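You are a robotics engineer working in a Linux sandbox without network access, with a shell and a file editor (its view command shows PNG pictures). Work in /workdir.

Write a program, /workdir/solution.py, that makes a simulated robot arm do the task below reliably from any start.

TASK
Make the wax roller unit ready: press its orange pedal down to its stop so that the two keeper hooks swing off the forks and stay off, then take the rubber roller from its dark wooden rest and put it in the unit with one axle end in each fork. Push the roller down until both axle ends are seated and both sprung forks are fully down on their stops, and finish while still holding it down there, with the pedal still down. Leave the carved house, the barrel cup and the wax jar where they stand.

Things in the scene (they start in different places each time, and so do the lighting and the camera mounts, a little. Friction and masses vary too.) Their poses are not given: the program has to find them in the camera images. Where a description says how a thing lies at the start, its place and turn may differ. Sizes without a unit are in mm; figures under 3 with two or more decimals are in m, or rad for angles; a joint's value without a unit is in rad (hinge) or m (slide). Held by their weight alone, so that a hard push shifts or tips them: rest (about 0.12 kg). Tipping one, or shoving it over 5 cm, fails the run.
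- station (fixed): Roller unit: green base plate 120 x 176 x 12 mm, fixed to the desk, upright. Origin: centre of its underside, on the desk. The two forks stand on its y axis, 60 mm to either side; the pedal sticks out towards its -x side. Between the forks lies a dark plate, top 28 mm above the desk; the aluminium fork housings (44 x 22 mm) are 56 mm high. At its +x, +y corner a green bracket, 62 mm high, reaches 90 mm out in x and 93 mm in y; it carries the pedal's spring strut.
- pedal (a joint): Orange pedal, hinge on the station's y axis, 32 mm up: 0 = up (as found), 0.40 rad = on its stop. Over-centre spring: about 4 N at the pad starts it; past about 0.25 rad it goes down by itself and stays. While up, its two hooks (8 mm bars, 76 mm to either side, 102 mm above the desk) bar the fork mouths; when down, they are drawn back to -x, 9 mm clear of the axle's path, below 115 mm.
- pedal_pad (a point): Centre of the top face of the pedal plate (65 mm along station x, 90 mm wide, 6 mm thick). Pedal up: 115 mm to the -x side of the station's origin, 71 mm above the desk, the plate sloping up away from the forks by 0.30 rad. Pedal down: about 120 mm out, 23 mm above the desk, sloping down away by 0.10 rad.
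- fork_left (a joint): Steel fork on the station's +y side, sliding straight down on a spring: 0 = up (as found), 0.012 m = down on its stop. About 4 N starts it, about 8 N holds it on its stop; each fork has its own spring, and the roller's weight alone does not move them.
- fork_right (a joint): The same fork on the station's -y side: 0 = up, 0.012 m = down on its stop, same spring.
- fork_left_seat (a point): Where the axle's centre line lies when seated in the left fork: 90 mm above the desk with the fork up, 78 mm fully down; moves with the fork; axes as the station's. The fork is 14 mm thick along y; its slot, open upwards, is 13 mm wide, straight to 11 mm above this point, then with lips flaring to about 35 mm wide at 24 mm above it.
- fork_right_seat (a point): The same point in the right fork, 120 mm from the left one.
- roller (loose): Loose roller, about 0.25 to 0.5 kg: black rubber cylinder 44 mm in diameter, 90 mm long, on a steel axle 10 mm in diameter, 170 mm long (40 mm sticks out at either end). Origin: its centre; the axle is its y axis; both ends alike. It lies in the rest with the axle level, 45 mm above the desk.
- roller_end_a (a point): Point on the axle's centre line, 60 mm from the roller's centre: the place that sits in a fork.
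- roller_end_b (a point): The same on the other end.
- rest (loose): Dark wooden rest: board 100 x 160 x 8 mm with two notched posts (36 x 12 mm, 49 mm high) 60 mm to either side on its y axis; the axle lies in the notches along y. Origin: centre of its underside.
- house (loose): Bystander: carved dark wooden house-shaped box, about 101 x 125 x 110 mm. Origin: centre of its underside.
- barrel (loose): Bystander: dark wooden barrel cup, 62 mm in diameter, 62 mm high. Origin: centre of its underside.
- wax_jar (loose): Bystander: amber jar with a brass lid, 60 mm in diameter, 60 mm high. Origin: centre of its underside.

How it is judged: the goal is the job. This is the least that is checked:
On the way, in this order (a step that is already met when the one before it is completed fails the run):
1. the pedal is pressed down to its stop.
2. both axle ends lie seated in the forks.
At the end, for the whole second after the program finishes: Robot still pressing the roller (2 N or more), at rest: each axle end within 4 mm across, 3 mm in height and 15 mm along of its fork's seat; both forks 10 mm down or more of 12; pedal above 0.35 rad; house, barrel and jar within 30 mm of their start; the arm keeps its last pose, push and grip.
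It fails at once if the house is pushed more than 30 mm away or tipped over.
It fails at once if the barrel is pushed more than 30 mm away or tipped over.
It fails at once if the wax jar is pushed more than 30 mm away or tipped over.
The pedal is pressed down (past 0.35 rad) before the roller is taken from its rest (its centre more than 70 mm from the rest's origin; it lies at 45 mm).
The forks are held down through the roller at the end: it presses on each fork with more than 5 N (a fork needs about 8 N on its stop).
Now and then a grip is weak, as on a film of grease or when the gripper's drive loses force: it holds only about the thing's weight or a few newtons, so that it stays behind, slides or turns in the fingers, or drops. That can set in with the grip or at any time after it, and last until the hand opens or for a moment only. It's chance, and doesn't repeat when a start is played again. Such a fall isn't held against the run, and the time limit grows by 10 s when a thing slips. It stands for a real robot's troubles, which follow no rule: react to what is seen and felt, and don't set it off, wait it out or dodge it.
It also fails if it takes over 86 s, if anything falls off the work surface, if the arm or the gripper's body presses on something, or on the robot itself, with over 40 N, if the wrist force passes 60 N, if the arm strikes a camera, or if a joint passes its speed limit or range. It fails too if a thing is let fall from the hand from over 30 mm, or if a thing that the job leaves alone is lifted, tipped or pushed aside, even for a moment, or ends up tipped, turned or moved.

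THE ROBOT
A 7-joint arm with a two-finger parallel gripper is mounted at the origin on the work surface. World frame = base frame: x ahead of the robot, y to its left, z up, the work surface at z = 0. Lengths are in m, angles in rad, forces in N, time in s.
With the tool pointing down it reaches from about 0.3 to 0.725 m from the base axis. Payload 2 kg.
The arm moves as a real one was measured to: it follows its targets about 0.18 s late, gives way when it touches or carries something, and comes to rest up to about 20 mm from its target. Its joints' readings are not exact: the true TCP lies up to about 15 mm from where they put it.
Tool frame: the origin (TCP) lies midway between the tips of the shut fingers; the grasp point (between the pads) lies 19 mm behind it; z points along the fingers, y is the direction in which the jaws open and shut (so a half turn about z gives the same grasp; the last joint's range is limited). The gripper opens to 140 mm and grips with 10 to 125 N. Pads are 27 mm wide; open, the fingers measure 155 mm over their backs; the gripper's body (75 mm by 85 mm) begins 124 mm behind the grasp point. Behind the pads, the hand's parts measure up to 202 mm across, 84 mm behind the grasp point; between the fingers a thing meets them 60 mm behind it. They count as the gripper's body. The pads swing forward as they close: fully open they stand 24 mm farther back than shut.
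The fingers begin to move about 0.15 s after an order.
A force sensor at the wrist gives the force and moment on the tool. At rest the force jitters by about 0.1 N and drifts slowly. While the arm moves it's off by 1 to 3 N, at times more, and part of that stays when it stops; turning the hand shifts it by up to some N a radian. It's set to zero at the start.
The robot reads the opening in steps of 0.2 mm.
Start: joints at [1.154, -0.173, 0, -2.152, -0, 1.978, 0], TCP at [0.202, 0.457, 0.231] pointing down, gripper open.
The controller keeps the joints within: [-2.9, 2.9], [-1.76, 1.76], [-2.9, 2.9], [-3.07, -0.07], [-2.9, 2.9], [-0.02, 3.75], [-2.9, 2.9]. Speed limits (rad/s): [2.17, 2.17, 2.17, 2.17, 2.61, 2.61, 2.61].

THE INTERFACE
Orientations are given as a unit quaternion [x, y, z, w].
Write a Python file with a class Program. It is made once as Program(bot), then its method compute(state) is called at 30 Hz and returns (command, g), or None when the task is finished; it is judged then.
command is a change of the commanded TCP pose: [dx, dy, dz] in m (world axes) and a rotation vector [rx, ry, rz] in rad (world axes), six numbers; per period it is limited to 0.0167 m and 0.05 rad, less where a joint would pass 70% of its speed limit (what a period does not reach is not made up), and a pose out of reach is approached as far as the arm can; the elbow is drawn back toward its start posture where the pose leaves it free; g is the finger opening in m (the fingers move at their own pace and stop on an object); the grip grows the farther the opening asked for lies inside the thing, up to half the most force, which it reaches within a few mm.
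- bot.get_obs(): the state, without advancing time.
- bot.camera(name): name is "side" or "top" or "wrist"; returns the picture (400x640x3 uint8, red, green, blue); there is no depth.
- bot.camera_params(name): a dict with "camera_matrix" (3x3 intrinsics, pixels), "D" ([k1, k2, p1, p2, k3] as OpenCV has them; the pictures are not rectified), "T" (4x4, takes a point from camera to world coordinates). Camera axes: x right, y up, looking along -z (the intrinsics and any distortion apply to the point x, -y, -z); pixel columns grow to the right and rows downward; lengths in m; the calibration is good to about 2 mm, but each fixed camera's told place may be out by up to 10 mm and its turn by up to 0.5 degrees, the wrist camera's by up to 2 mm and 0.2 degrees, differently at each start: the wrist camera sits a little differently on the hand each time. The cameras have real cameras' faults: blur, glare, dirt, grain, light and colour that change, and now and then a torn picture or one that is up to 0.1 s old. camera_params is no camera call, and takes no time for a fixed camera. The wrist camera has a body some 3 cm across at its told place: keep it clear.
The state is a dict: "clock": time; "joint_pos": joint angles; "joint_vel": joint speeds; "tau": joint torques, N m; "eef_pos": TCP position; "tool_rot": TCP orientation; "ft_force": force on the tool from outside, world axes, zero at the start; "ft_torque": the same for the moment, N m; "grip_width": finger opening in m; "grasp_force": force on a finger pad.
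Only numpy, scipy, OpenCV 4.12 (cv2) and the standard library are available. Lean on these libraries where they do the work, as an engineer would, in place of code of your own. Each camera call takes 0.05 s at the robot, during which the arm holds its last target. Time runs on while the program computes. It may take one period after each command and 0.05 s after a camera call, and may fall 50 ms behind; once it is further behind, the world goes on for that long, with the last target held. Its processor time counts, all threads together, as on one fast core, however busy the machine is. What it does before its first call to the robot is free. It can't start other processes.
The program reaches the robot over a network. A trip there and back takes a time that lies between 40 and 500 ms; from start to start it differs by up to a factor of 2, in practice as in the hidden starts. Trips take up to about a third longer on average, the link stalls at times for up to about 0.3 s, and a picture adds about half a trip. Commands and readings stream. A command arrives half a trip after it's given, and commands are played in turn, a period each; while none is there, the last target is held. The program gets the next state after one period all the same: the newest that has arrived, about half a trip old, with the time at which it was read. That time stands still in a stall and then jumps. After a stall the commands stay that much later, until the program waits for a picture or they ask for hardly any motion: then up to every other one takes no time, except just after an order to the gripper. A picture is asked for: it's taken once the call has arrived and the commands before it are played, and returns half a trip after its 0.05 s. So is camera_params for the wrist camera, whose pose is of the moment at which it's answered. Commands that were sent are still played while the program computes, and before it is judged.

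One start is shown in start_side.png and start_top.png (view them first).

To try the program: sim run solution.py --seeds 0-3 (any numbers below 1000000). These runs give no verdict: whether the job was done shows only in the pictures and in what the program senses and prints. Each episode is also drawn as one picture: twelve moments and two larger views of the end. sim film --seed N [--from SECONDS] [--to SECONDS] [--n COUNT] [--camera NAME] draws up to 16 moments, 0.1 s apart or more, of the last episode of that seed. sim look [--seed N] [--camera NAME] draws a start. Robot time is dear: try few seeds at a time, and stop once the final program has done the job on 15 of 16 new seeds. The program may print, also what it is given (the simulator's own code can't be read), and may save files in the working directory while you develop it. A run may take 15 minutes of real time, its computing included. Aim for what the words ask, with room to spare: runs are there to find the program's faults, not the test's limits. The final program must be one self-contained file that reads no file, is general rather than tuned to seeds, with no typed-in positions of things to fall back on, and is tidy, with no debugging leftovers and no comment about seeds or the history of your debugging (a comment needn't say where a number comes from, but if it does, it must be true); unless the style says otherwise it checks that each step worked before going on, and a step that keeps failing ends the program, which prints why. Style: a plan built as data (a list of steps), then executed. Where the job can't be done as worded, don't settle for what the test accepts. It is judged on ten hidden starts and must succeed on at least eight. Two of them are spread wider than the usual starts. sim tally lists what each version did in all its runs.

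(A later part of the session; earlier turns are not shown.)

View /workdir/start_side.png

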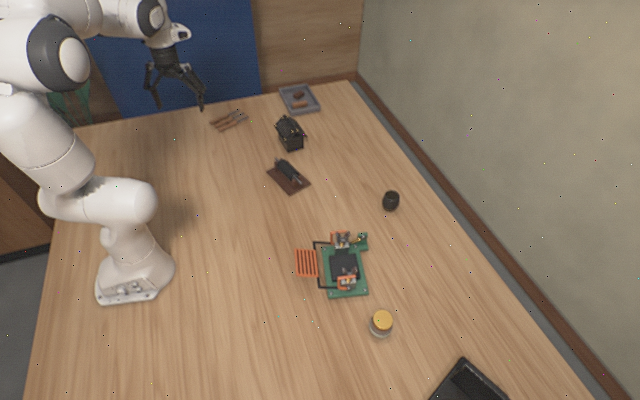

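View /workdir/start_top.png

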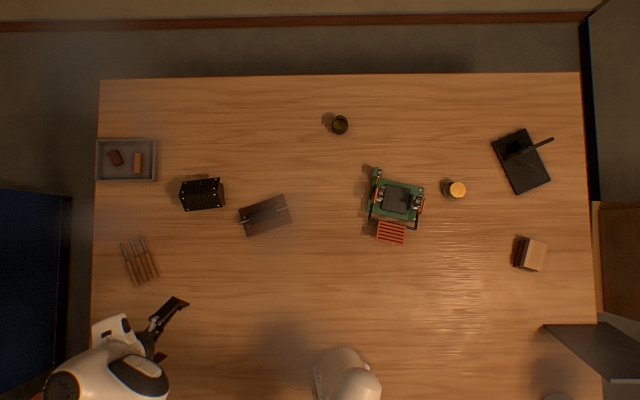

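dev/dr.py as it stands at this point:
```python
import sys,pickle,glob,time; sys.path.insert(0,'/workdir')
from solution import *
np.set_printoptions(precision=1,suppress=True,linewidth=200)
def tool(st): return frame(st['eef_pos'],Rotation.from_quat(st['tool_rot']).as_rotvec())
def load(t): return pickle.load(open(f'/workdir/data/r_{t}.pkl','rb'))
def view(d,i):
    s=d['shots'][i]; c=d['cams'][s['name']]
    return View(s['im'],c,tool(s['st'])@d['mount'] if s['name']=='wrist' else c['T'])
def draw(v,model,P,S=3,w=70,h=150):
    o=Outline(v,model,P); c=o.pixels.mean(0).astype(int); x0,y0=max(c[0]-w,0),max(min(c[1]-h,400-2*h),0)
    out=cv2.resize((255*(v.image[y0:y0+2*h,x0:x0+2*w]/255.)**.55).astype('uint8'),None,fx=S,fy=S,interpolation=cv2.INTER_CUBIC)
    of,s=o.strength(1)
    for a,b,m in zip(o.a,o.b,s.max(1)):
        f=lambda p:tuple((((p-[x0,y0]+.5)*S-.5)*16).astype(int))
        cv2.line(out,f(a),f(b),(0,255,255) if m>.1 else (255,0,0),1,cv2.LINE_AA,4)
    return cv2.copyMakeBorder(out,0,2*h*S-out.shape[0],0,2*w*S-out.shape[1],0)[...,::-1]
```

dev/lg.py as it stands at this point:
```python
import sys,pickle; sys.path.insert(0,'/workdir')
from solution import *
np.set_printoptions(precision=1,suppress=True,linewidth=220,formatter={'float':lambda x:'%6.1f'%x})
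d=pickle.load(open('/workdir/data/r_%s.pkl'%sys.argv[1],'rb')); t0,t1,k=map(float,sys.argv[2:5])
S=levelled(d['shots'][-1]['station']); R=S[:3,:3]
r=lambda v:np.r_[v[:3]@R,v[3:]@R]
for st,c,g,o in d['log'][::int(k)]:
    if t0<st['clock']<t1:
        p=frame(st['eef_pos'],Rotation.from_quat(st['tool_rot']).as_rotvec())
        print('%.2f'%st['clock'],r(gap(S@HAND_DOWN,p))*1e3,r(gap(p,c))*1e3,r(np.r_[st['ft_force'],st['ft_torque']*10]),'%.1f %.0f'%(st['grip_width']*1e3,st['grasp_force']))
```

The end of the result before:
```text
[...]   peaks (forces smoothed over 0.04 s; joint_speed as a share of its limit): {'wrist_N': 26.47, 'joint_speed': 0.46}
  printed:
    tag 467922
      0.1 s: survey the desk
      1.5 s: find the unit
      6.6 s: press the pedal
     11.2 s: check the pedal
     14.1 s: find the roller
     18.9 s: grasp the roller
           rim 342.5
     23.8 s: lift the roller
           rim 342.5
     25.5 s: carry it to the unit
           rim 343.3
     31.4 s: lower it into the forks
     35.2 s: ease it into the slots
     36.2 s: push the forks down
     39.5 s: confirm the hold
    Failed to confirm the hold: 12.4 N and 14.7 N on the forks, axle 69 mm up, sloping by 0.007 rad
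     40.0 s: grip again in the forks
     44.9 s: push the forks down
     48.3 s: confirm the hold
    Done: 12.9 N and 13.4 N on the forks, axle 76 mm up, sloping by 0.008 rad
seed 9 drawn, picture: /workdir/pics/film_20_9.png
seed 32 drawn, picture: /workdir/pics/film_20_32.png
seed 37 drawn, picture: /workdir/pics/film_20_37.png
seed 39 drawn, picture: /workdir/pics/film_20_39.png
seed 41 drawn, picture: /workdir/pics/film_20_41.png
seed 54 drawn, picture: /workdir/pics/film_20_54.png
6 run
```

```bash
cd /workdir/dev; cat > t9.py <<'E'
from dr import *
for t in sys.argv[1:]:
  d=load(t); S=d['shots'][-1]['station']; print(t,'station',S[2,3]*1e3,'rest',d['shots'][-1]['rest'][2,3]*1e3)
  for s in d['shots']:
    if s['held'] is not None: print('  ',round(s['st']['clock'],1),gap(square_grip(),s['held'])*1e3,apply(np.linalg.inv(S),s['st']['eef_pos'])*1e3)
E
python3 t9.py 441117 467922 455266 426243;  python3 lg.py 441117 31 52 8; echo; python3 lg.py 467922 31 50 8;  echo; python3 lg.py 455266 32 42 8
```

```text
441117 station 5.013132303647336 rest 10.340664866721418
   24.0 [ 0.2 -0.3  0.5 -0.  -2.1 -0. ] [-137.3 -376.5   22.5]
   24.3 [ 0.2 -0.3  0.5 -0.  -2.1 -0. ] [-137.3 -376.5   22.5]
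   25.9 [ 0.2 -0.3  0.5 -0.  -2.1 -0. ] [-135.9 -375.9   44.8]
   31.2 [ 0.2 -0.3  0.5 -0.  -2.1 -0. ] [ -2.7  -5.3 143.4]
   41.0 [ 0.2 -0.3  0.5 -0.  -2.1 -0. ] [  0.3  -1.2 136.4]
   50.4 [ 0.2 -0.3  0.5 -0.  -2.1 -0. ] [-3.9  0.4 59. ]
467922 station 12.505695239111565 rest 4.550461916178363
   23.8 [ 0.4  1.1  0.2  0.   2.6 -0. ] [ -58.9 -490.6   12.3]
   25.5 [ 0.4  1.1  0.2  0.   2.6 -0. ] [ -56.7 -491.2   37.5]
   31.4 [ 0.4  1.1  0.2  0.   2.6 -0. ] [ -6.4  -6.8 146.5]
   39.8 [ 0.4  1.1  0.2  0.   2.6 -0. ] [-7.6  0.5 44.6]
   48.6 [0. 0. 0. 0. 0. 0.] [-5.8  0.7 51.3]
455266 station 5.395351376035397 rest 6.7699785221035285
   24.6 [ 1.  -0.3  0.2 -0.  -7.3 -0. ] [  91.2 -524.6   18.8]
   26.2 [ 1.  -0.3  0.2 -0.  -7.3 -0. ] [  92.7 -522.9   41.4]
   32.5 [ 1.  -0.3  0.2 -0.  -7.3 -0. ] [  1.1  -5.7 143.8]
   39.8 [ 1.  -0.3  0.2 -0.  -7.3 -0. ] [-4.8 -0.9 54.3]
426243 station 8.036834302385987 rest 2.7876232285736267
   24.4 [ 1.1 -0.4  0.3  0.   6.5 -0. ] [-97.4 314.3  16.1]
   26.1 [ 1.1 -0.4  0.3  0.   6.5 -0. ] [-96.4 313.8  37.7]
   31.3 [ 1.1 -0.4  0.3  0.   6.5 -0. ] [ -3.8   3.2 142.8]
   39.2 [ 1.1 -0.4  0.3  0.   6.5 -0. ] [-1.2 -1.4 50.3]
31.27 [  -2.5   -4.1  143.4   -4.0  -12.6   -2.5] [   4.8    2.1   13.6    6.5   -1.6   -6.2] [  -0.3   -1.0   -4.4   -0.8   -0.3   -0.1] 41.2 62
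31.52 [  -2.5   -4.1  143.4   -4.1  -12.6   -2.9] [   4.6    3.1   13.1    8.0    1.2   -5.0] [  -0.1   -0.8   -4.3   -0.9   -0.1   -0.3] 41.2 62
31.73 [  -2.5   -4.1  143.4   -3.9  -12.5   -4.2] [   4.4    4.6   10.5    9.9    5.4   -1.9] [  -0.1   -0.7   -4.4   -1.0   -0.3   -0.1] 41.2 62
32.08 [  -3.5   -2.6  143.2   -2.4   -9.2   -5.5] [   5.4    4.3    6.1   10.1    5.8    1.9] [   0.1   -0.9   -4.4   -1.0   -0.3   -0.4] 41.2 62
32.33 [  -4.0   -1.5  140.5   -1.0   -5.2   -6.6] [   6.1    3.8    2.6   10.0    4.2    5.9] [   0.2   -1.4   -4.2   -0.9   -0.5   -0.2] 41.2 62
32.61 [  -5.3   -0.5  135.2   -0.6    2.6   -7.5] [   7.9    3.2    0.6   10.5   -3.2   10.1] [  -0.2   -0.8   -4.4   -0.9   -0.8   -0.2] 41.2 62
32.88 [  -7.1   -0.3  129.1   -1.2   11.8   -8.4] [  10.8    3.0   -1.6   12.2  -14.9   14.8] [  -0.2   -1.5   -4.1   -1.0   -1.0   -0.4] 41.2 62
33.12 [  -8.5   -0.3  122.9   -2.2   19.6   -9.2] [  14.0    3.2   -4.0   14.6  -28.6   19.8] [   0.1   -1.0   -4.3   -0.9   -1.1   -0.2] 41.2 62
33.38 [  -5.7    0.2  115.9   -1.2   16.8   -8.0] [  12.6    2.6   -5.8   14.9  -32.2   22.9] [   0.3   -1.0   -3.7   -1.1   -1.5   -0.3] 41.2 62
33.66 [  -1.2    0.8  107.4    0.9   10.2   -3.6] [   8.0    1.8   -5.6   13.6  -30.1   21.2] [  -0.0   -2.0   -4.1   -1.1   -1.0   -0.1] 41.2 62
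33.92 [   1.7    1.1   99.0    2.5    4.0    0.5] [   3.6    1.1   -5.0   11.9  -26.1   17.7] [   0.3   -1.8   -3.9   -1.1   -1.1   -0.2] 41.2 62
34.20 [   1.4    0.9   90.3    3.2    0.4    2.8] [   2.1    0.9   -3.0   11.0  -23.1   14.4] [  -0.2   -2.0   -4.1   -1.1   -0.7   -0.3] 41.2 62
34.48 [  -0.9    0.8   84.7    3.1    1.8    3.0] [   3.1    0.7   -2.6   10.6  -24.6   12.7] [  -1.0   -1.3   -3.0   -1.2    2.4   -0.6] 41.2 62
34.74 [  -2.4    0.2   76.7    2.9   -1.3    2.6] [   4.1    1.0    2.0   10.5  -21.5   11.8] [   0.1   -0.9   -4.4   -1.1   -0.6   -0.4] 41.2 62
35.00 [  -3.6   -0.3   72.0    2.6   -1.6    1.8] [   5.3    1.5    5.4   10.6  -20.7   11.5] [  -1.8   -1.4   -1.0   -1.9    4.7   -0.2] 41.2 62
35.27 [  -3.5   -0.3   72.0    2.5   -1.7    1.4] [   3.8    1.1    2.9   10.7  -20.7   12.0] [  -1.3   -1.6   -0.3   -1.7    2.9    0.1] 41.2 62
35.52 [  -3.5   -0.3   72.0    2.3   -1.7    1.1] [   2.3    0.8    0.6   10.9  -20.6   12.3] [  -1.5   -1.6    0.1   -1.4    3.2    0.1] 41.2 62
35.79 [  -3.6   -0.3   71.9    2.5   -1.8    1.1] [   0.1    0.4   -0.1   10.7  -20.6   12.3] [  -2.1   -1.9    2.6   -1.7    6.0    0.3] 41.2 63
36.08 [  -3.6   -0.3   71.8    2.9   -3.2    1.1] [  -2.5   -0.1    0.7   10.2  -19.1   12.3] [  -1.9   -1.9    3.6   -1.6    5.7    0.4] 41.2 63
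36.33 [  -3.6   -0.2   71.8    3.6   -8.0    1.2] [  -4.4   -0.5    1.3    9.5  -14.4   12.2] [  -1.2   -1.5    3.0   -1.2    2.7    0.2] 41.2 63
36.60 [  -3.5   -0.2   71.9    4.3  -12.9    1.2] [  -5.1   -0.7    1.3    8.8   -9.4   12.2] [  -0.3   -1.2    2.4   -0.7   -0.2    0.3] 41.2 63
36.87 [  -3.5   -0.2   71.9    4.8  -16.3    1.3] [  -4.8   -0.8    1.0    8.2   -6.1   12.2] [   0.4   -1.0    2.2   -0.4   -1.7    0.3] 41.2 63
37.11 [  -3.5   -0.2   71.9    5.1  -17.4    1.3] [  -4.2   -0.8    0.6    8.0   -5.0   12.1] [   0.2   -1.0    2.3   -0.3   -1.5    0.4] 41.2 63
37.41 [  -3.5   -0.2   71.9    5.2  -17.3    1.3] [  -3.6   -0.8    0.4    7.8   -5.0   12.1] [   0.3   -1.0    2.5   -0.3   -1.4    0.3] 41.2 63
37.67 [  -3.5   -0.2   71.9    5.3  -17.3    1.3] [  -3.1   -0.8    0.2    7.7   -5.1   12.1] [   0.3   -0.9    2.6    0.0   -1.4    0.2] 41.2 63
37.93 [  -3.5   -0.2   71.9    5.4  -17.3    1.3] [  -2.5   -0.9    0.1    7.6   -5.1   12.1] [   0.1   -1.1    2.8    0.1   -1.2    0.2] 41.2 63
38.21 [  -3.5   -0.2   71.9    5.5  -17.3    1.3] [  -2.1   -0.9    0.1    7.5   -5.1   12.1] [   0.2   -0.9    2.7   -0.1   -1.3    0.0] 41.2 63
38.45 [  -3.5   -0.2   71.9    5.6  -17.3    1.3] [  -1.7   -0.8    0.1    7.4   -5.1   12.1] [   0.1   -0.9    2.7    0.0   -1.1    0.1] 41.2 63
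38.73 [  -3.5   -0.2   71.9    5.6  -17.2    1.3] [  -1.3   -0.9    0.1    7.4   -5.1   12.1] [  -0.0   -1.1    2.9    0.2   -1.1    0.0] 41.2 63
39.00 [  -3.5   -0.2   71.9    5.7  -17.2    1.3] [  -1.0   -0.8    0.1    7.3   -5.1   12.1] [   0.1   -0.8    2.7    0.3   -1.2    0.1] 41.2 63
39.25 [  -3.5   -0.2   71.9    5.8  -17.2    1.3] [  -0.3   -0.6    9.8    7.3   -5.2   12.1] [   0.1   -0.8    2.8    0.3   -1.0    0.2] 41.2 63
39.52 [  -3.4   -0.1   72.0    5.7  -17.5    1.3] [   1.4    0.0   32.1    7.4   -4.9   12.1] [   0.4   -0.8   -0.8    0.2   -2.3    0.0] 41.2 62
39.79 [  -3.2   -0.8   74.7    5.3  -18.8    0.5] [   3.1    1.4   54.9    7.8   -3.7   12.9] [   0.1   -1.0   -5.6   -1.3    0.1   -0.6] 41.2 62
40.08 [  -2.3   -1.2  100.0    4.2  -18.1    0.2] [   3.7    2.3   48.5    9.0   -4.3   13.2] [  -0.8   -1.5   -4.8   -1.1    0.2   -0.0] 41.2 62
40.32 [  -0.7   -0.5  124.3    4.4  -20.4    0.5] [   2.4    1.7   28.2    8.8   -2.1   12.9] [   0.2   -1.0   -4.2   -1.0    0.3   -0.3] 41.2 62
40.59 [   0.7   -0.0  136.3    4.6  -21.1    0.5] [   1.0    1.2   16.2    8.5   -1.4   12.9] [  -0.2   -1.5   -4.0   -1.0   -0.0   -0.5] 41.2 62
41.17 [   0.5   -0.1  136.5    4.4  -20.2    0.5] [   1.2    1.3   16.0    8.7   -2.3   12.9] [   0.1   -1.2   -4.4   -1.2   -0.2   -0.2] 41.2 62
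41.43 [   0.5   -0.1  136.5    4.4  -20.2    0.5] [   0.5    1.3   15.0    8.1    3.9   12.6] [  -0.1   -1.1   -4.4   -1.3   -0.0   -0.1] 41.2 62
41.71 [  -0.6   -0.3  136.2    3.9  -17.1    0.5] [   1.0    1.5   12.0    7.9    7.4   12.4] [  -0.0   -1.2   -4.4   -1.3    0.1   -0.3] 41.2 62
41.97 [  -2.7   -0.5  135.6    3.2  -11.2    0.3] [   3.2    1.9    7.3    8.2    6.3   12.4] [  -0.0   -1.5   -4.1   -1.1   -0.2   -0.3] 41.2 62
42.24 [  -4.0   -0.6  134.0    2.8   -6.6    0.1] [   5.3    2.2    2.2    8.3    4.6   12.5] [   0.3   -1.1   -4.5   -1.1   -0.7   -0.3] 41.2 62
42.51 [  -5.8   -0.9  127.7    1.6    2.8   -0.0] [   8.5    2.6    0.7    9.6   -4.2   12.5] [   0.0   -0.8   -4.0   -1.0   -1.0   -0.4] 41.2 62
42.77 [  -8.1   -1.2  120.3   -0.0   13.8   -0.1] [  12.9    3.3   -0.4   11.8  -18.2   12.5] [  -0.6   -1.0   -4.4   -1.1   -1.2   -0.4] 41.2 62
43.04 [  -8.2   -1.1  113.0   -0.6   18.8   -0.0] [  15.7    3.6   -1.8   13.3  -29.5   12.5] [  -0.5   -1.1   -3.9   -1.1   -1.1   -0.2] 41.2 62
43.30 [  -4.4   -0.4  104.9    0.6   13.7   -0.0] [  13.9    3.1   -2.3   12.8  -30.0   12.6] [  -0.2   -1.3   -3.9   -0.9   -1.1   -0.2] 41.2 62
43.58 [  -0.3    0.4   96.3    2.0    7.4   -0.1] [  10.0    2.3   -1.7   11.6  -27.2   12.7] [  -0.3   -1.3   -4.1   -1.2   -0.8   -0.4] 41.2 62
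43.81 [   2.5    0.9   89.7    2.9    3.3   -0.1] [   6.2    1.5   -1.9   10.5  -24.8   12.8] [  -0.7   -1.1   -4.1   -1.2   -0.8   -0.1] 41.2 62
44.10 [   2.0    1.1   87.6    2.9    4.5    0.0] [   3.3    1.0   -1.5   10.5  -26.0   12.6] [  -2.9   -2.0    2.5   -2.4    8.6    0.5] 41.2 63
44.36 [   2.0    1.1   87.1    3.1    3.5    0.1] [  -0.7    0.6    0.2   10.3  -25.0   12.6] [  -2.8   -1.9    4.1   -2.5    9.1    0.3] 41.2 63
44.63 [   1.8    1.2   87.3    4.0   -2.7    0.2] [  -3.5    0.3    1.2    9.3  -18.8   12.4] [  -1.9   -1.5    3.9   -2.3    5.0    0.1] 41.2 63
44.88 [   1.7    1.3   87.2    5.0   -9.3    0.4] [  -4.6    0.1    1.5    8.3  -12.2   12.3] [  -0.6   -1.4    2.6   -1.7    1.0   -0.1] 41.2 63
45.16 [  -3.7    0.9   81.2    3.9   -2.3    1.2] [   0.5    0.4    4.3    9.5  -19.2   11.5] [  -0.2   -1.5   -3.7   -1.0   -0.2   -0.2] 41.2 62
45.44 [  -4.2    0.7   77.3    4.2   -5.2    1.1] [   2.4    0.6    2.9    9.1  -16.3   11.6] [   1.0   -1.2   -3.9   -1.1   -3.1    0.1] 41.2 62
45.71 [  -4.2    0.5   75.2    4.5   -7.9    0.8] [   3.7    0.9   -0.0    8.8  -13.6   11.9] [   1.0   -1.1   -3.6   -1.2   -4.0    0.4] 41.2 62
45.98 [  -4.0    0.3   72.0    4.6   -8.3    0.6] [   4.1    1.2   -1.0    8.7  -13.2   12.1] [  -1.2   -1.3   -0.4   -2.2    3.1   -0.4] 41.2 62
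46.23 [  -4.0    0.3   72.0    4.6   -8.3    0.6] [   2.9    1.1   -2.6    8.7  -13.2   12.1] [  -1.0   -1.2    0.6   -1.5    2.5   -0.2] 41.2 62
46.51 [  -4.1    0.3   71.9    4.6   -8.2    0.6] [   1.9    1.1   -3.7    8.7  -13.3   12.1] [  -0.9   -1.2    1.9   -1.5    2.7   -0.3] 41.2 63
46.77 [  -4.1    0.3   71.8    4.6   -8.3    0.6] [   0.3    1.1   -3.5    8.7  -13.2   12.1] [  -1.3   -1.5    3.1   -1.9    3.9   -0.2] 41.2 63
47.02 [  -4.1    0.4   71.5    4.7   -8.7    0.6] [  -1.6    0.9   -2.4    8.6  -12.8   12.1] [  -1.5   -1.3    3.8   -2.2    4.2    0.2] 41.2 63
47.31 [  -4.1    0.4   71.0    4.8   -9.4    0.6] [  -2.2    0.8   -7.7    8.0  -12.1   12.1] [  -1.1   -1.5    4.0   -2.4    3.5    0.1] 41.2 63
47.57 [  -4.1    0.4   69.6    5.2  -11.7    0.7] [  -2.7    0.6  -12.1    6.9   -9.8   12.1] [  -1.1   -1.4    4.9   -2.4    3.4    0.2] 41.2 63
47.83 [  -4.0    0.5   67.1    5.9  -15.4    0.7] [  -3.3    0.3  -15.5    7.4   -6.1   12.0] [  -1.1   -1.7    6.7   -2.5    3.4    0.4] 41.2 63
48.11 [  -4.0    0.5   64.6    6.5  -19.0    0.8] [  -3.9   -0.1  -18.9    8.1   -2.5   12.0] [  -1.0   -1.6    8.3   -2.1    3.4    0.6] 41.2 63
48.34 [  -3.9    0.6   62.5    7.1  -22.2    0.8] [  -4.4   -0.3  -22.7    8.9    0.7   12.0] [  -1.0   -1.8    9.5   -1.7    3.6    0.5] 41.2 63
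48.64 [  -3.9    0.6   60.0    8.0  -26.1    1.1] [  -5.0   -0.6  -26.1   10.0    4.5   11.8] [  -1.2   -1.3   10.7   -1.3    3.7    0.4] 41.2 63
48.90 [  -3.9    0.7   59.5    8.6  -26.9    1.1] [  -5.6   -0.8  -31.2   10.2    5.3   11.8] [  -1.9   -1.5   13.0   -2.0    6.0    0.3] 41.2 64
49.17 [  -3.9    0.7   59.2    9.7  -27.1    1.1] [  -6.9   -1.0  -35.0    9.4    5.5   11.8] [  -3.4   -1.8   16.9   -3.0   10.4    0.3] 41.2 64
49.41 [  -3.9    0.7   59.1   10.4  -28.0    1.1] [  -8.8   -1.3  -37.2    8.7    6.4   11.7] [  -4.0   -1.7   19.5   -3.3   12.5    0.6] 41.2 64
49.71 [  -3.9    0.7   59.0   11.3  -32.0    1.3] [ -10.7   -1.8  -38.4    8.1   10.4   11.6] [  -4.0   -2.0   21.8   -3.4   12.6    0.3] 41.2 64
50.45 [  -3.8    0.9   59.0   13.5  -44.2    1.9] [ -12.0   -2.1  -38.7    5.9   22.6   11.1] [  -2.9   -1.5   22.6   -2.9    8.6    0.5] 41.2 65

31.55 [  -6.9   -6.8  146.4  -20.6   -3.1  -33.8] [   4.9   -0.4   10.6   -1.9    2.9   18.3] [   1.0   -0.0   -3.0    0.3   -0.9    0.5] 41.7 62
31.82 [  -6.7   -7.1  146.4  -21.2   -3.3  -33.7] [   6.2    2.3    9.3    5.0    4.2   32.7] [   1.2    0.1   -3.2    0.3   -0.8    0.6] 41.7 62
32.08 [  -6.3   -7.1  146.6  -22.1   -4.1  -24.6] [   7.1    4.9    5.7   12.6    6.1   37.3] [   1.3    0.0   -3.4    0.5   -0.8    0.4] 41.7 62
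32.35 [  -5.9   -6.8  144.9  -22.9   -1.7   -9.4] [   7.7    6.9    2.2   20.3    4.7   29.7] [   1.0   -0.5   -3.0   -0.0   -0.8    0.5] 41.7 62
32.62 [  -6.8   -5.2  140.4  -19.0    7.2    1.7] [   9.9    7.3    0.0   22.8   -5.3   19.9] [   0.9    0.1   -3.3    0.1   -1.1    0.4] 41.7 62
32.88 [  -8.1   -3.8  135.4  -15.3   15.6    5.7] [  12.9    7.4   -2.7   24.2  -18.2   13.7] [   0.8    0.2   -3.5   -0.1   -1.2    0.4] 41.7 62
33.15 [  -5.1   -1.5  128.9   -9.5   13.6    5.4] [  11.2    5.8   -4.7   21.5  -21.4   11.3] [   0.9    0.6   -3.2   -0.4   -1.4    0.6] 41.7 62
33.42 [  -1.1    0.4  121.5   -5.1    9.2    3.5] [   7.2    3.8   -6.1   18.5  -20.9   11.2] [   1.1   -0.0   -3.3   -0.2   -1.2    0.5] 41.7 62
33.67 [   1.7    1.5  113.9   -2.4    5.3    2.2] [   2.9    2.1   -7.1   16.0  -19.4   11.3] [   1.0   -0.0   -3.1   -0.4   -1.3    0.4] 41.7 62
33.96 [   1.1    1.2  104.4   -1.5    2.7    1.5] [   1.7    1.7   -5.9   14.8  -18.1   11.1] [   1.7    0.4   -3.3   -0.3   -1.1    0.5] 41.7 62
34.22 [  -0.7    0.5   96.3   -1.5    1.2    1.3] [   2.4    1.9   -5.2   14.4  -17.2   10.7] [   1.0    0.1   -3.1   -0.5   -0.8    0.4] 41.7 62
34.49 [  -2.5   -0.2   88.5   -1.7    0.3    1.2] [   3.7    2.4   -3.5   14.2  -16.6   10.1] [   1.2   -0.3   -3.2   -0.3   -0.9    0.6] 41.7 62
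34.75 [  -3.4   -0.5   82.0   -1.9    0.0    1.1] [   4.6    2.7   -1.6   14.2  -16.3    9.7] [   0.7    0.3   -2.7   -0.4   -0.8    0.5] 41.7 62
35.02 [  -3.7   -0.7   76.5   -2.0   -0.0    1.0] [   5.2    2.9    1.2   14.1  -16.3    9.4] [   1.0    0.0   -3.2   -0.3   -0.9    0.4] 41.7 62
35.29 [  -3.6   -0.7   73.0   -2.2    0.1    0.7] [   5.2    2.9    2.1   14.1  -16.4    9.4] [   1.2    0.1   -3.6   -0.3   -0.8    0.3] 41.7 62
35.56 [  -3.5   -0.6   72.4   -2.5   -0.2    0.6] [   4.8    2.9   -2.3   14.5  -16.1    9.4] [   0.8    0.2   -2.1   -1.1    0.3    0.3] 41.7 62
35.83 [  -3.4   -0.6   71.9   -2.5   -1.3    0.5] [   3.5    2.8   -4.8   14.4  -15.0    9.5] [  -0.2   -0.3    1.6   -2.5    4.0    0.3] 41.7 62
36.08 [  -3.4   -0.6   71.5   -2.4   -2.1    0.4] [   1.1    2.5   -5.0   14.4  -14.2    9.6] [  -1.0   -0.4    3.8   -3.1    5.6    0.7] 41.7 62
36.35 [  -3.4   -0.5   71.0   -2.3   -2.9    0.3] [  -0.9    2.1   -7.2   13.6  -13.4    9.8] [  -1.1   -0.9    5.2   -3.2    6.1    0.8] 41.7 63
36.61 [  -3.4   -0.5   70.1   -2.2   -4.6    0.5] [  -1.8    1.7  -12.2   11.5  -11.7    9.6] [  -0.7   -0.8    5.8   -3.6    5.2    0.7] 41.7 63
36.88 [  -7.6    0.0   62.6   -1.6   -2.0    1.7] [   1.8    1.2  -10.5    7.6  -14.2    8.4] [   0.7    0.8   -3.5   -0.4   -0.9    0.6] 41.7 62
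37.16 [  -7.9    0.1   56.3   -0.7   -5.4    2.1] [   1.1    0.8  -10.0    6.4  -10.9    8.0] [  -1.5   -1.2    5.7   -3.2    8.2   -0.0] 41.7 63
37.41 [  -8.0    0.1   55.9   -1.1   -5.9    2.3] [   0.3    0.4  -15.5    6.9  -10.3    7.8] [  -0.1   -0.8    6.3   -2.1    5.1   -0.3] 41.7 63
37.67 [  -7.9    0.1   53.5    0.3  -10.8    2.5] [  -0.4    0.0  -19.0    5.4   -5.4    7.6] [  -0.2   -0.6    6.9   -1.4    4.7   -0.1] 41.7 63
37.95 [  -7.9    0.2   51.3    1.7  -15.6    2.7] [  -1.2   -0.2  -22.7    3.8   -0.6    7.4] [  -0.4   -0.4    8.4   -0.9    4.7   -0.6] 41.7 63
38.21 [  -7.8    0.3   49.1    2.9  -19.9    2.9] [  -2.0   -0.5  -26.4    2.7    3.6    7.2] [  -0.4   -0.1    9.9   -0.8    4.9   -0.6] 41.7 63
38.49 [  -7.8    0.4   46.0    3.8  -22.8    3.0] [  -2.8   -0.8  -29.1    2.7    6.5    7.1] [  -0.4   -0.4   11.3   -1.0    5.5   -0.5] 41.7 63
38.76 [  -7.7    0.4   44.9    4.2  -24.3    3.2] [  -4.0   -1.1  -32.9    1.1    8.0    7.0] [  -1.8   -0.6   16.0   -3.4    9.5   -0.7] 41.7 64
39.02 [  -7.7    0.5   44.7    4.1  -24.9    3.3] [  -5.8   -1.6  -35.5   -1.9    8.6    6.8] [  -3.3   -1.2   20.6   -5.3   13.8   -1.0] 41.7 64
39.28 [  -7.8    0.5   44.6    3.7  -25.2    3.6] [  -8.1   -2.3  -36.5   -4.5    8.9    6.5] [  -4.1   -1.7   23.6   -6.7   16.1   -1.1] 41.7 64
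39.86 [  -7.7    0.5   44.5    4.6  -31.7    4.3] [  -9.6   -2.9  -36.7   -7.4   15.5    5.8] [  -2.9   -1.5   23.8   -6.6   12.3   -1.9] 41.7 64
40.12 [  -7.7    0.5   44.5    4.8  -32.4    4.3] [  -9.6   -2.9  -31.7   -7.6   16.1    5.8] [  -2.7   -1.5   24.0   -6.5   12.2   -1.9] 41.7 64
40.38 [  -7.7    0.6   44.6    4.7  -32.5    4.4] [  -9.7   -2.9  -23.8   -7.5   16.3    5.7] [  -2.4   -1.3   21.3   -5.8   10.6   -1.7] 41.7 64
40.65 [  -7.6    0.6   44.8    4.7  -32.8    4.4] [  -9.7   -3.0  -16.0   -7.5   16.6    5.7] [  -1.6   -1.1   16.9   -5.0    8.1   -1.7] 41.7 64
40.92 [  -7.5    0.6   45.3    4.9  -33.6    4.4] [  -9.8   -2.9   -8.5   -7.7   17.4    5.7] [  -1.2   -0.9   12.9   -3.7    7.0   -1.8] 41.7 63
41.19 [  -7.4    0.6   46.7    5.1  -34.7    4.4] [  -9.9   -2.9   -1.9   -7.9   18.4    5.7] [  -0.9   -0.9   10.3   -2.9    6.1   -1.9] 41.7 63
41.46 [  -7.5    0.5   51.2    5.5  -36.5    4.4] [  -9.9   -2.9   -1.4   -8.3   20.2    5.7] [   0.2   -0.4    8.4   -1.7    2.6   -2.0] 41.7 63
41.71 [  -7.5    0.5   54.6    5.7  -38.0    4.4] [  -9.9   -2.9   -4.8   -8.5   21.7    5.7] [   1.1   -0.0    6.4   -1.0    0.3   -2.1] 41.7 63
41.98 [ -14.3   -0.4   49.4    1.6  -25.0    6.5] [  -3.0   -1.9    0.4   -4.3    8.8    3.6] [   1.2    0.4   -0.2   -0.5    0.0    0.4] 74.9 0
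42.26 [ -15.1   -0.5   48.8    1.2  -23.8    6.8] [   2.9   -0.5    4.9    0.6    7.7    3.3] [   1.2   -0.1    0.1   -0.5   -0.2    0.5] 75.1 0
42.52 [ -15.0   -0.7   48.8    1.1  -23.8    6.5] [  16.6    3.2   15.4   12.7    8.0    3.6] [   1.3   -0.0   -0.1   -0.2   -0.1    0.7] 75.1 0
42.76 [  -9.5   -0.6   55.0    3.2  -27.9    1.9] [  12.2    3.3   10.0   11.4   12.1    8.2] [   0.5   -0.2   -0.7   -0.5    0.2    0.6] 75.1 0
43.06 [  -0.9    1.8   64.5    8.6  -32.0   -3.4] [   3.5    0.9    0.5    6.0   16.1   13.4] [   1.2    0.1    0.1   -0.4   -0.1    0.3] 75.1 0
43.33 [  -1.2    1.7   62.6    7.7  -29.1   -3.4] [   3.4    0.4    3.0    4.1   23.7   15.0] [   0.7    0.1   -0.1   -0.5    0.1    0.3] 75.1 0
43.59 [  -1.8    1.5   62.9    5.8  -23.1   -2.4] [   3.8    0.0    3.6    3.7   26.9   15.4] [   0.9    0.3   -0.3   -0.2    0.1    0.3] 75.1 0
43.86 [  -2.0    0.9   64.0    2.9  -13.9   -0.9] [   4.0    0.1    3.0    5.2   24.0   14.5] [   1.0    0.3   -0.3   -0.3   -0.3    0.6] 75.1 0
44.12 [  -1.9    0.6   64.6    0.9   -6.8    0.2] [   3.9    0.4    2.5    7.1   18.0   13.5] [   1.2    0.2   -0.4   -0.2   -0.4    0.4] 75.1 0
44.38 [  -1.6    0.5   64.7    0.2   -4.0    0.5] [   3.6    0.4    2.4    7.8   15.2   13.1] [   1.0    0.1   -0.3   -0.3   -0.6    0.5] 75.1 0
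44.65 [  -5.9    0.4   63.9   -0.7    9.6   -0.5] [   7.9    0.6    3.2    8.8    1.5   14.1] [  -3.1    0.5    4.5    0.9   13.3    0.7] 41.2 63
44.92 [  -5.9    0.4   64.4   -0.8   10.6   -0.2] [   7.7    0.6    1.3    8.9    0.6   13.8] [  -0.2    0.2    0.2    0.1    2.9    0.5] 41.2 63
45.18 [  -5.9    0.4   64.4   -0.8   10.6   -0.2] [   7.2    0.6   -4.6    8.8    0.6   13.8] [   0.1    0.2    0.3   -0.1    2.9    0.5] 41.2 63
45.44 [  -5.9    0.4   64.2   -0.9   10.8   -0.2] [   6.6    0.6  -10.3    9.0    0.4   13.8] [  -0.3    0.1    3.1   -0.2    4.1    0.5] 41.2 63
45.73 [  -6.0    0.4   63.8   -1.1   11.4   -0.2] [   6.0    0.7  -15.8    9.1   -0.2   13.8] [   0.2    0.2    4.8    0.4    2.4    0.6] 41.2 63
45.98 [  -6.0    0.4   61.4   -1.4   12.5   -0.1] [   5.4    0.6  -19.2   10.5   -1.3   13.7] [  -0.0   -0.0    6.6   -0.2    4.7    0.6] 41.2 63
46.26 [  -6.0    0.4   58.4   -1.8   13.8    0.0] [   4.5    0.5  -22.0   11.9   -2.6   13.5] [  -1.4    0.0    8.1   -0.3    7.5    0.4] 41.2 63
46.52 [  -6.0    0.5   55.6   -2.0   15.1    0.2] [   3.2    0.2  -25.1   13.4   -3.9   13.3] [  -1.9   -1.0   10.2   -2.3    9.6    0.3] 41.2 63
46.79 [  -6.0    0.5   52.6   -1.4   14.0    0.4] [   1.8   -0.3  -28.0   13.5   -2.8   13.2] [  -1.9   -0.6   11.3   -3.3   10.1    0.4] 41.2 63
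47.06 [  -6.0    0.6   51.7   -0.4   12.7    0.6] [  -0.1   -1.1  -32.6   12.3   -1.5   13.0] [  -3.2   -1.5   17.2   -5.1   15.7    0.5] 41.2 64
47.32 [  -6.0    0.6   51.5   -0.2   12.5    0.6] [  -2.5   -1.9  -36.2   11.4   -1.3   13.0] [  -4.6   -1.9   22.0   -6.6   20.5    0.6] 41.2 65
47.58 [  -6.0    0.6   51.4    0.7    9.5    0.6] [  -5.3   -2.8  -38.3    9.9    1.7   13.0] [  -4.8   -1.5   24.1   -5.5   20.9    0.6] 41.2 65
47.86 [  -6.0    0.6   51.3    2.9    3.1    0.5] [  -8.0   -3.5  -39.7    7.2    8.1   13.1] [  -4.2   -1.1   25.2   -4.3   19.0    0.7] 41.2 65
48.11 [  -6.0    0.6   51.3    4.8   -2.5    0.5] [ -10.4   -3.9  -40.9    4.1   13.7   13.2] [  -3.9   -0.3   25.6   -2.7   17.1    0.8] 41.2 65
48.69 [  -5.9    0.7   51.3    8.0  -12.8    0.6] [ -11.9   -4.1  -41.5   -0.4   23.9   13.2] [  -2.9    0.2   26.0   -0.6   13.6    0.6] 41.2 65

32.75 [   1.3   -5.0  143.8   19.8  -17.0   22.8] [   3.9    3.5   13.1   -2.8    0.8  -14.5] [   0.1   -0.2   -4.6   -1.1   -0.2    0.0] 41.5 62
33.02 [   1.5   -5.3  143.8   18.8  -17.5   22.5] [   2.5    5.5   11.3   -6.0    7.4  -25.0] [  -0.0    0.0   -4.5   -1.0   -0.3   -0.1] 41.5 62
33.28 [   0.4   -5.2  143.9   14.8  -14.6   21.6] [   2.6    7.1    7.2   -5.2   10.1  -34.9] [   0.4   -0.4   -4.4   -1.0   -0.1   -0.1] 41.5 62
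33.54 [  -0.6   -3.7  141.2   10.8  -10.2   12.8] [   3.1    6.9    4.3   -3.1    9.7  -34.1] [   0.4   -0.5   -4.2   -0.8   -0.2   -0.1] 41.5 62
33.81 [  -1.6   -2.8  136.1    5.8   -4.2    3.8] [   3.9    6.8    2.5    1.5    6.1  -28.7] [   0.6    0.1   -4.2   -0.6   -0.6   -0.0] 41.5 62
34.09 [  -3.1   -3.5  129.7   -1.1    3.6   -1.5] [   5.7    8.3    0.9   10.3   -1.9  -23.6] [   0.4   -0.2   -4.5   -0.2   -1.0   -0.0] 41.5 62
34.34 [  -4.7   -4.7  123.7   -7.4   11.4   -2.7] [   8.2   10.7   -1.7   20.7  -12.4  -21.4] [   0.6   -0.2   -4.3   -0.5   -0.8   -0.0] 41.5 62
34.62 [  -3.2   -2.8  116.5   -5.7   11.8   -3.8] [   7.6   10.0   -3.2   24.0  -17.0  -18.7] [   0.7   -0.3   -4.3   -0.3   -1.1   -0.1] 41.5 62
34.88 [  -0.2    0.3  108.5   -0.9    8.5   -4.8] [   4.7    6.9   -3.8   22.9  -17.0  -15.6] [   0.6    0.0   -4.5   -0.5   -1.1    0.1] 41.5 62
35.15 [   1.7    2.3  100.2    3.2    5.0   -5.6] [   1.8    4.0   -3.7   20.9  -15.8  -12.2] [   0.7   -0.3   -4.1   -0.2   -1.0   -0.2] 41.5 62
35.42 [   1.2    2.0   91.9    5.5    2.4   -6.1] [   1.1    3.2   -2.5   19.6  -14.4   -8.9] [   0.4    0.5   -3.9   -0.6   -0.7   -0.2] 41.5 62
35.69 [  -0.3    0.8   84.2    6.5    0.7   -6.5] [   1.8    3.5   -0.6   19.0  -13.1   -5.4] [   0.2    0.3   -4.1   -0.6   -0.6   -0.1] 41.5 62
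35.96 [  -0.7    0.9   81.7    8.8   -0.8   -7.5] [   1.5    2.9   -1.7   16.8  -11.6   -2.4] [  -0.7   -1.0    0.1   -1.4    3.2    0.7] 41.5 62
36.23 [  -0.8    1.0   80.2   10.3   -2.7   -7.9] [   0.2    2.2   -1.6   15.2   -9.7   -2.0] [  -1.1   -1.1    1.9   -1.9    5.0    0.2] 41.5 62
36.48 [  -3.9    0.8   74.8   10.2   -0.2   -7.4] [   2.3    2.4    0.7   15.3  -12.3   -2.5] [   0.2    0.1   -3.8   -0.4   -0.3   -0.0] 41.5 62
36.75 [  -4.8   -1.5   68.7    8.2    1.2   -9.1] [   3.4    4.7    1.1   17.4  -13.6   -0.8] [   0.9    0.2   -4.2   -0.4   -0.7   -0.2] 41.5 62
37.02 [  -4.8   -1.5   67.9    8.9   -0.6   -8.9] [   3.3    4.4   -3.9   18.9  -11.9   -1.0] [  -0.4   -1.1   -1.0   -1.8    2.4    0.4] 41.5 62
37.27 [  -4.8   -1.4   66.5   10.5   -2.8   -9.1] [   2.9    3.8   -8.4   21.5   -9.6   -0.8] [  -1.4   -1.2    1.7   -2.8    4.5    0.8] 41.5 62
37.56 [  -4.8   -1.3   65.5   12.7   -4.0  -10.6] [   2.0    3.0  -13.2   20.3   -8.5    0.7] [  -1.6   -1.9    4.7   -5.7    6.7    2.0] 41.5 63
37.79 [  -4.7   -1.2   63.1   16.2   -7.4  -11.5] [   1.2    2.2  -16.8   17.4   -5.1    1.6] [  -1.2   -1.5    6.3   -5.1    6.8    2.9] 41.5 63
38.08 [  -4.7   -1.1   60.5   20.0  -11.6  -11.4] [   0.4    1.2  -20.0   15.3   -0.8    1.6] [  -1.6   -1.6    7.5   -5.2    6.5    2.9] 41.5 63
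38.35 [  -4.7   -1.0   58.1   24.2  -15.0  -11.2] [  -0.4    0.4  -23.5   12.0    2.6    1.4] [  -1.4   -1.8    9.2   -4.7    6.6    3.3] 41.5 63
38.59 [  -4.7   -0.9   55.9   28.4  -18.0  -11.0] [  -1.2   -0.4  -27.2    9.2    5.7    1.3] [  -1.2   -1.9   10.4   -4.3    6.4    3.0] 41.5 63
38.86 [  -4.7   -0.8   54.6   30.7  -19.9  -10.9] [  -2.5   -1.4  -30.5    8.0    7.5    1.2] [  -2.6   -2.6   15.2   -7.9   10.4    3.0] 41.5 64
39.15 [  -4.7   -0.8   54.4   32.2  -19.2  -10.9] [  -4.3   -3.0  -32.6    7.5    6.8    1.1] [  -4.4   -4.0   21.0  -11.5   14.8    3.4] 41.5 64
39.41 [  -4.7   -0.7   54.3   34.6  -20.8  -10.8] [  -6.4   -4.8  -33.4    6.1    8.4    1.0] [  -3.9   -3.8   22.2  -11.3   14.6    3.2] 41.5 64
40.01 [  -4.7   -0.6   54.3   42.3  -29.0  -10.4] [  -6.7   -5.3  -33.5   -1.4   16.7    0.8] [  -2.7   -2.9   22.3   -9.5   11.2    3.1] 41.5 65
```

```bash
cd /workdir/dev; cat > t10.py <<'E'
from dr import *
ims=[]
for f in sorted(glob.glob('/workdir/data/r_*')):
    d=pickle.load(open(f,'rb')); sh=d['shots']; W=[i for i,s in enumerate(sh) if s['name']=='wrist' and s['st']['grip_width']>.1]
    L=[l for l in d['log'] if l[3]==0 and l[0]['grip_width']<.01]; zs=np.array([l[0]['eef_pos'][2] for l in L])
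    S1=[s['station'] for s in sh if s['station'] is not None][0]; S2=sh[-1]['station']
    if sh[-1]['rest'] is None or sh[-1]['held'] is None: continue
    H=[l[0]['eef_pos'][2] for l in d['log'] if l[0]['grasp_force']>50]
    print(f[-10:-4],'pedal',round(zs.min()*1e3-23.1,1),'S1 %.1f S2 %.1f rest %.1f'%(S1[2,3]*1e3,S2[2,3]*1e3,sh[-1]['rest'][2,3]*1e3),'kin %.1f'%((H[-1]-H[0])*1e3+45),'dS',gap(S1,S2)*1e3,'end',apply(np.linalg.inv(S2),(tool(d['log'][-1][0])@sh[-1]['held'])[:3,3])*1e3)
    if '467922' in f:
        for i,a,S in ((2,0,S1),(5,.4,S2)):
            v=view(d,i); M=partial(station_edges,angle=a); ims.append(draw(v,M,S,w=140,h=130)); print(fit_upright(v,M,S1,.01)[0])
cv2.imwrite('/workdir/m.png',np.hstack(ims))
E
python3 t10.py
```

View /workdir/m.png

```text
426243 pedal 7.1 S1 10.5 S2 8.0 rest 2.8 kin 80.3 dS [ 0.3  0.9 -2.5 -4.7  3.2  2.6] end [-2.5 -0.1 75. ]
427281 pedal 7.3 S1 0.0 S2 7.5 rest 0.0 kin 79.2 dS [ 21.1 -13.3   7.5   1.8  -7.8 -16.6] end [-1.8  0.1 80.7]
434138 pedal 6.2 S1 5.7 S2 4.2 rest 8.1 kin 76.1 dS [ 0.8  2.1 -1.5  0.5  2.   7.4] end [ 0.   0.6 80.1]
441117 pedal 7.2 S1 8.1 S2 5.0 rest 10.3 kin 78.3 dS [ 0.7  1.  -3.1 -4.8  5.2 -3.2] end [-5.4  0.  83.5]
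442217 pedal 6.9 S1 8.4 S2 5.7 rest 5.1 kin 79.2 dS [ 0.7  1.  -2.7 -0.7  5.3  4.5] end [-1.6 -0.3 78.5]
442256 pedal 6.1 S1 8.8 S2 5.6 rest 7.1 kin 76.1 dS [ 0.   1.6 -3.2 -3.5  4.8 -2. ] end [-2.4 -0.3 77.4]
445162 pedal 6.3 S1 10.3 S2 5.6 rest 4.5 kin 77.9 dS [ 0.5  0.4 -4.7 -2.1  5.5  3.4] end [-6.  -1.5 76.7]
449734 pedal 6.4 S1 8.8 S2 6.8 rest 9.3 kin 76.4 dS [ 0.5  0.  -1.9 -1.1  5.7  3.6] end [-1.  -0.2 78.5]
454781 pedal 6.3 S1 0.0 S2 5.9 rest 0.0 kin 78.4 dS [12.6  7.3  5.9 -5.8 -4.6 33.9] end [-1.7 -1.3 76.9]
455266 pedal 7.0 S1 10.1 S2 5.4 rest 6.8 kin 77.7 dS [ 1.1  1.6 -4.7 -5.5  5.9  5.4] end [-5.7 -1.  79.1]
467922 pedal 6.8 S1 5.7 S2 12.5 rest 4.6 kin 84.1 dS [ 3.7 -1.9  6.8 -0.2 -2.7  2.7] end [-6.   0.5 76.3]
0.6879477275184188
0.5582811771112749
```

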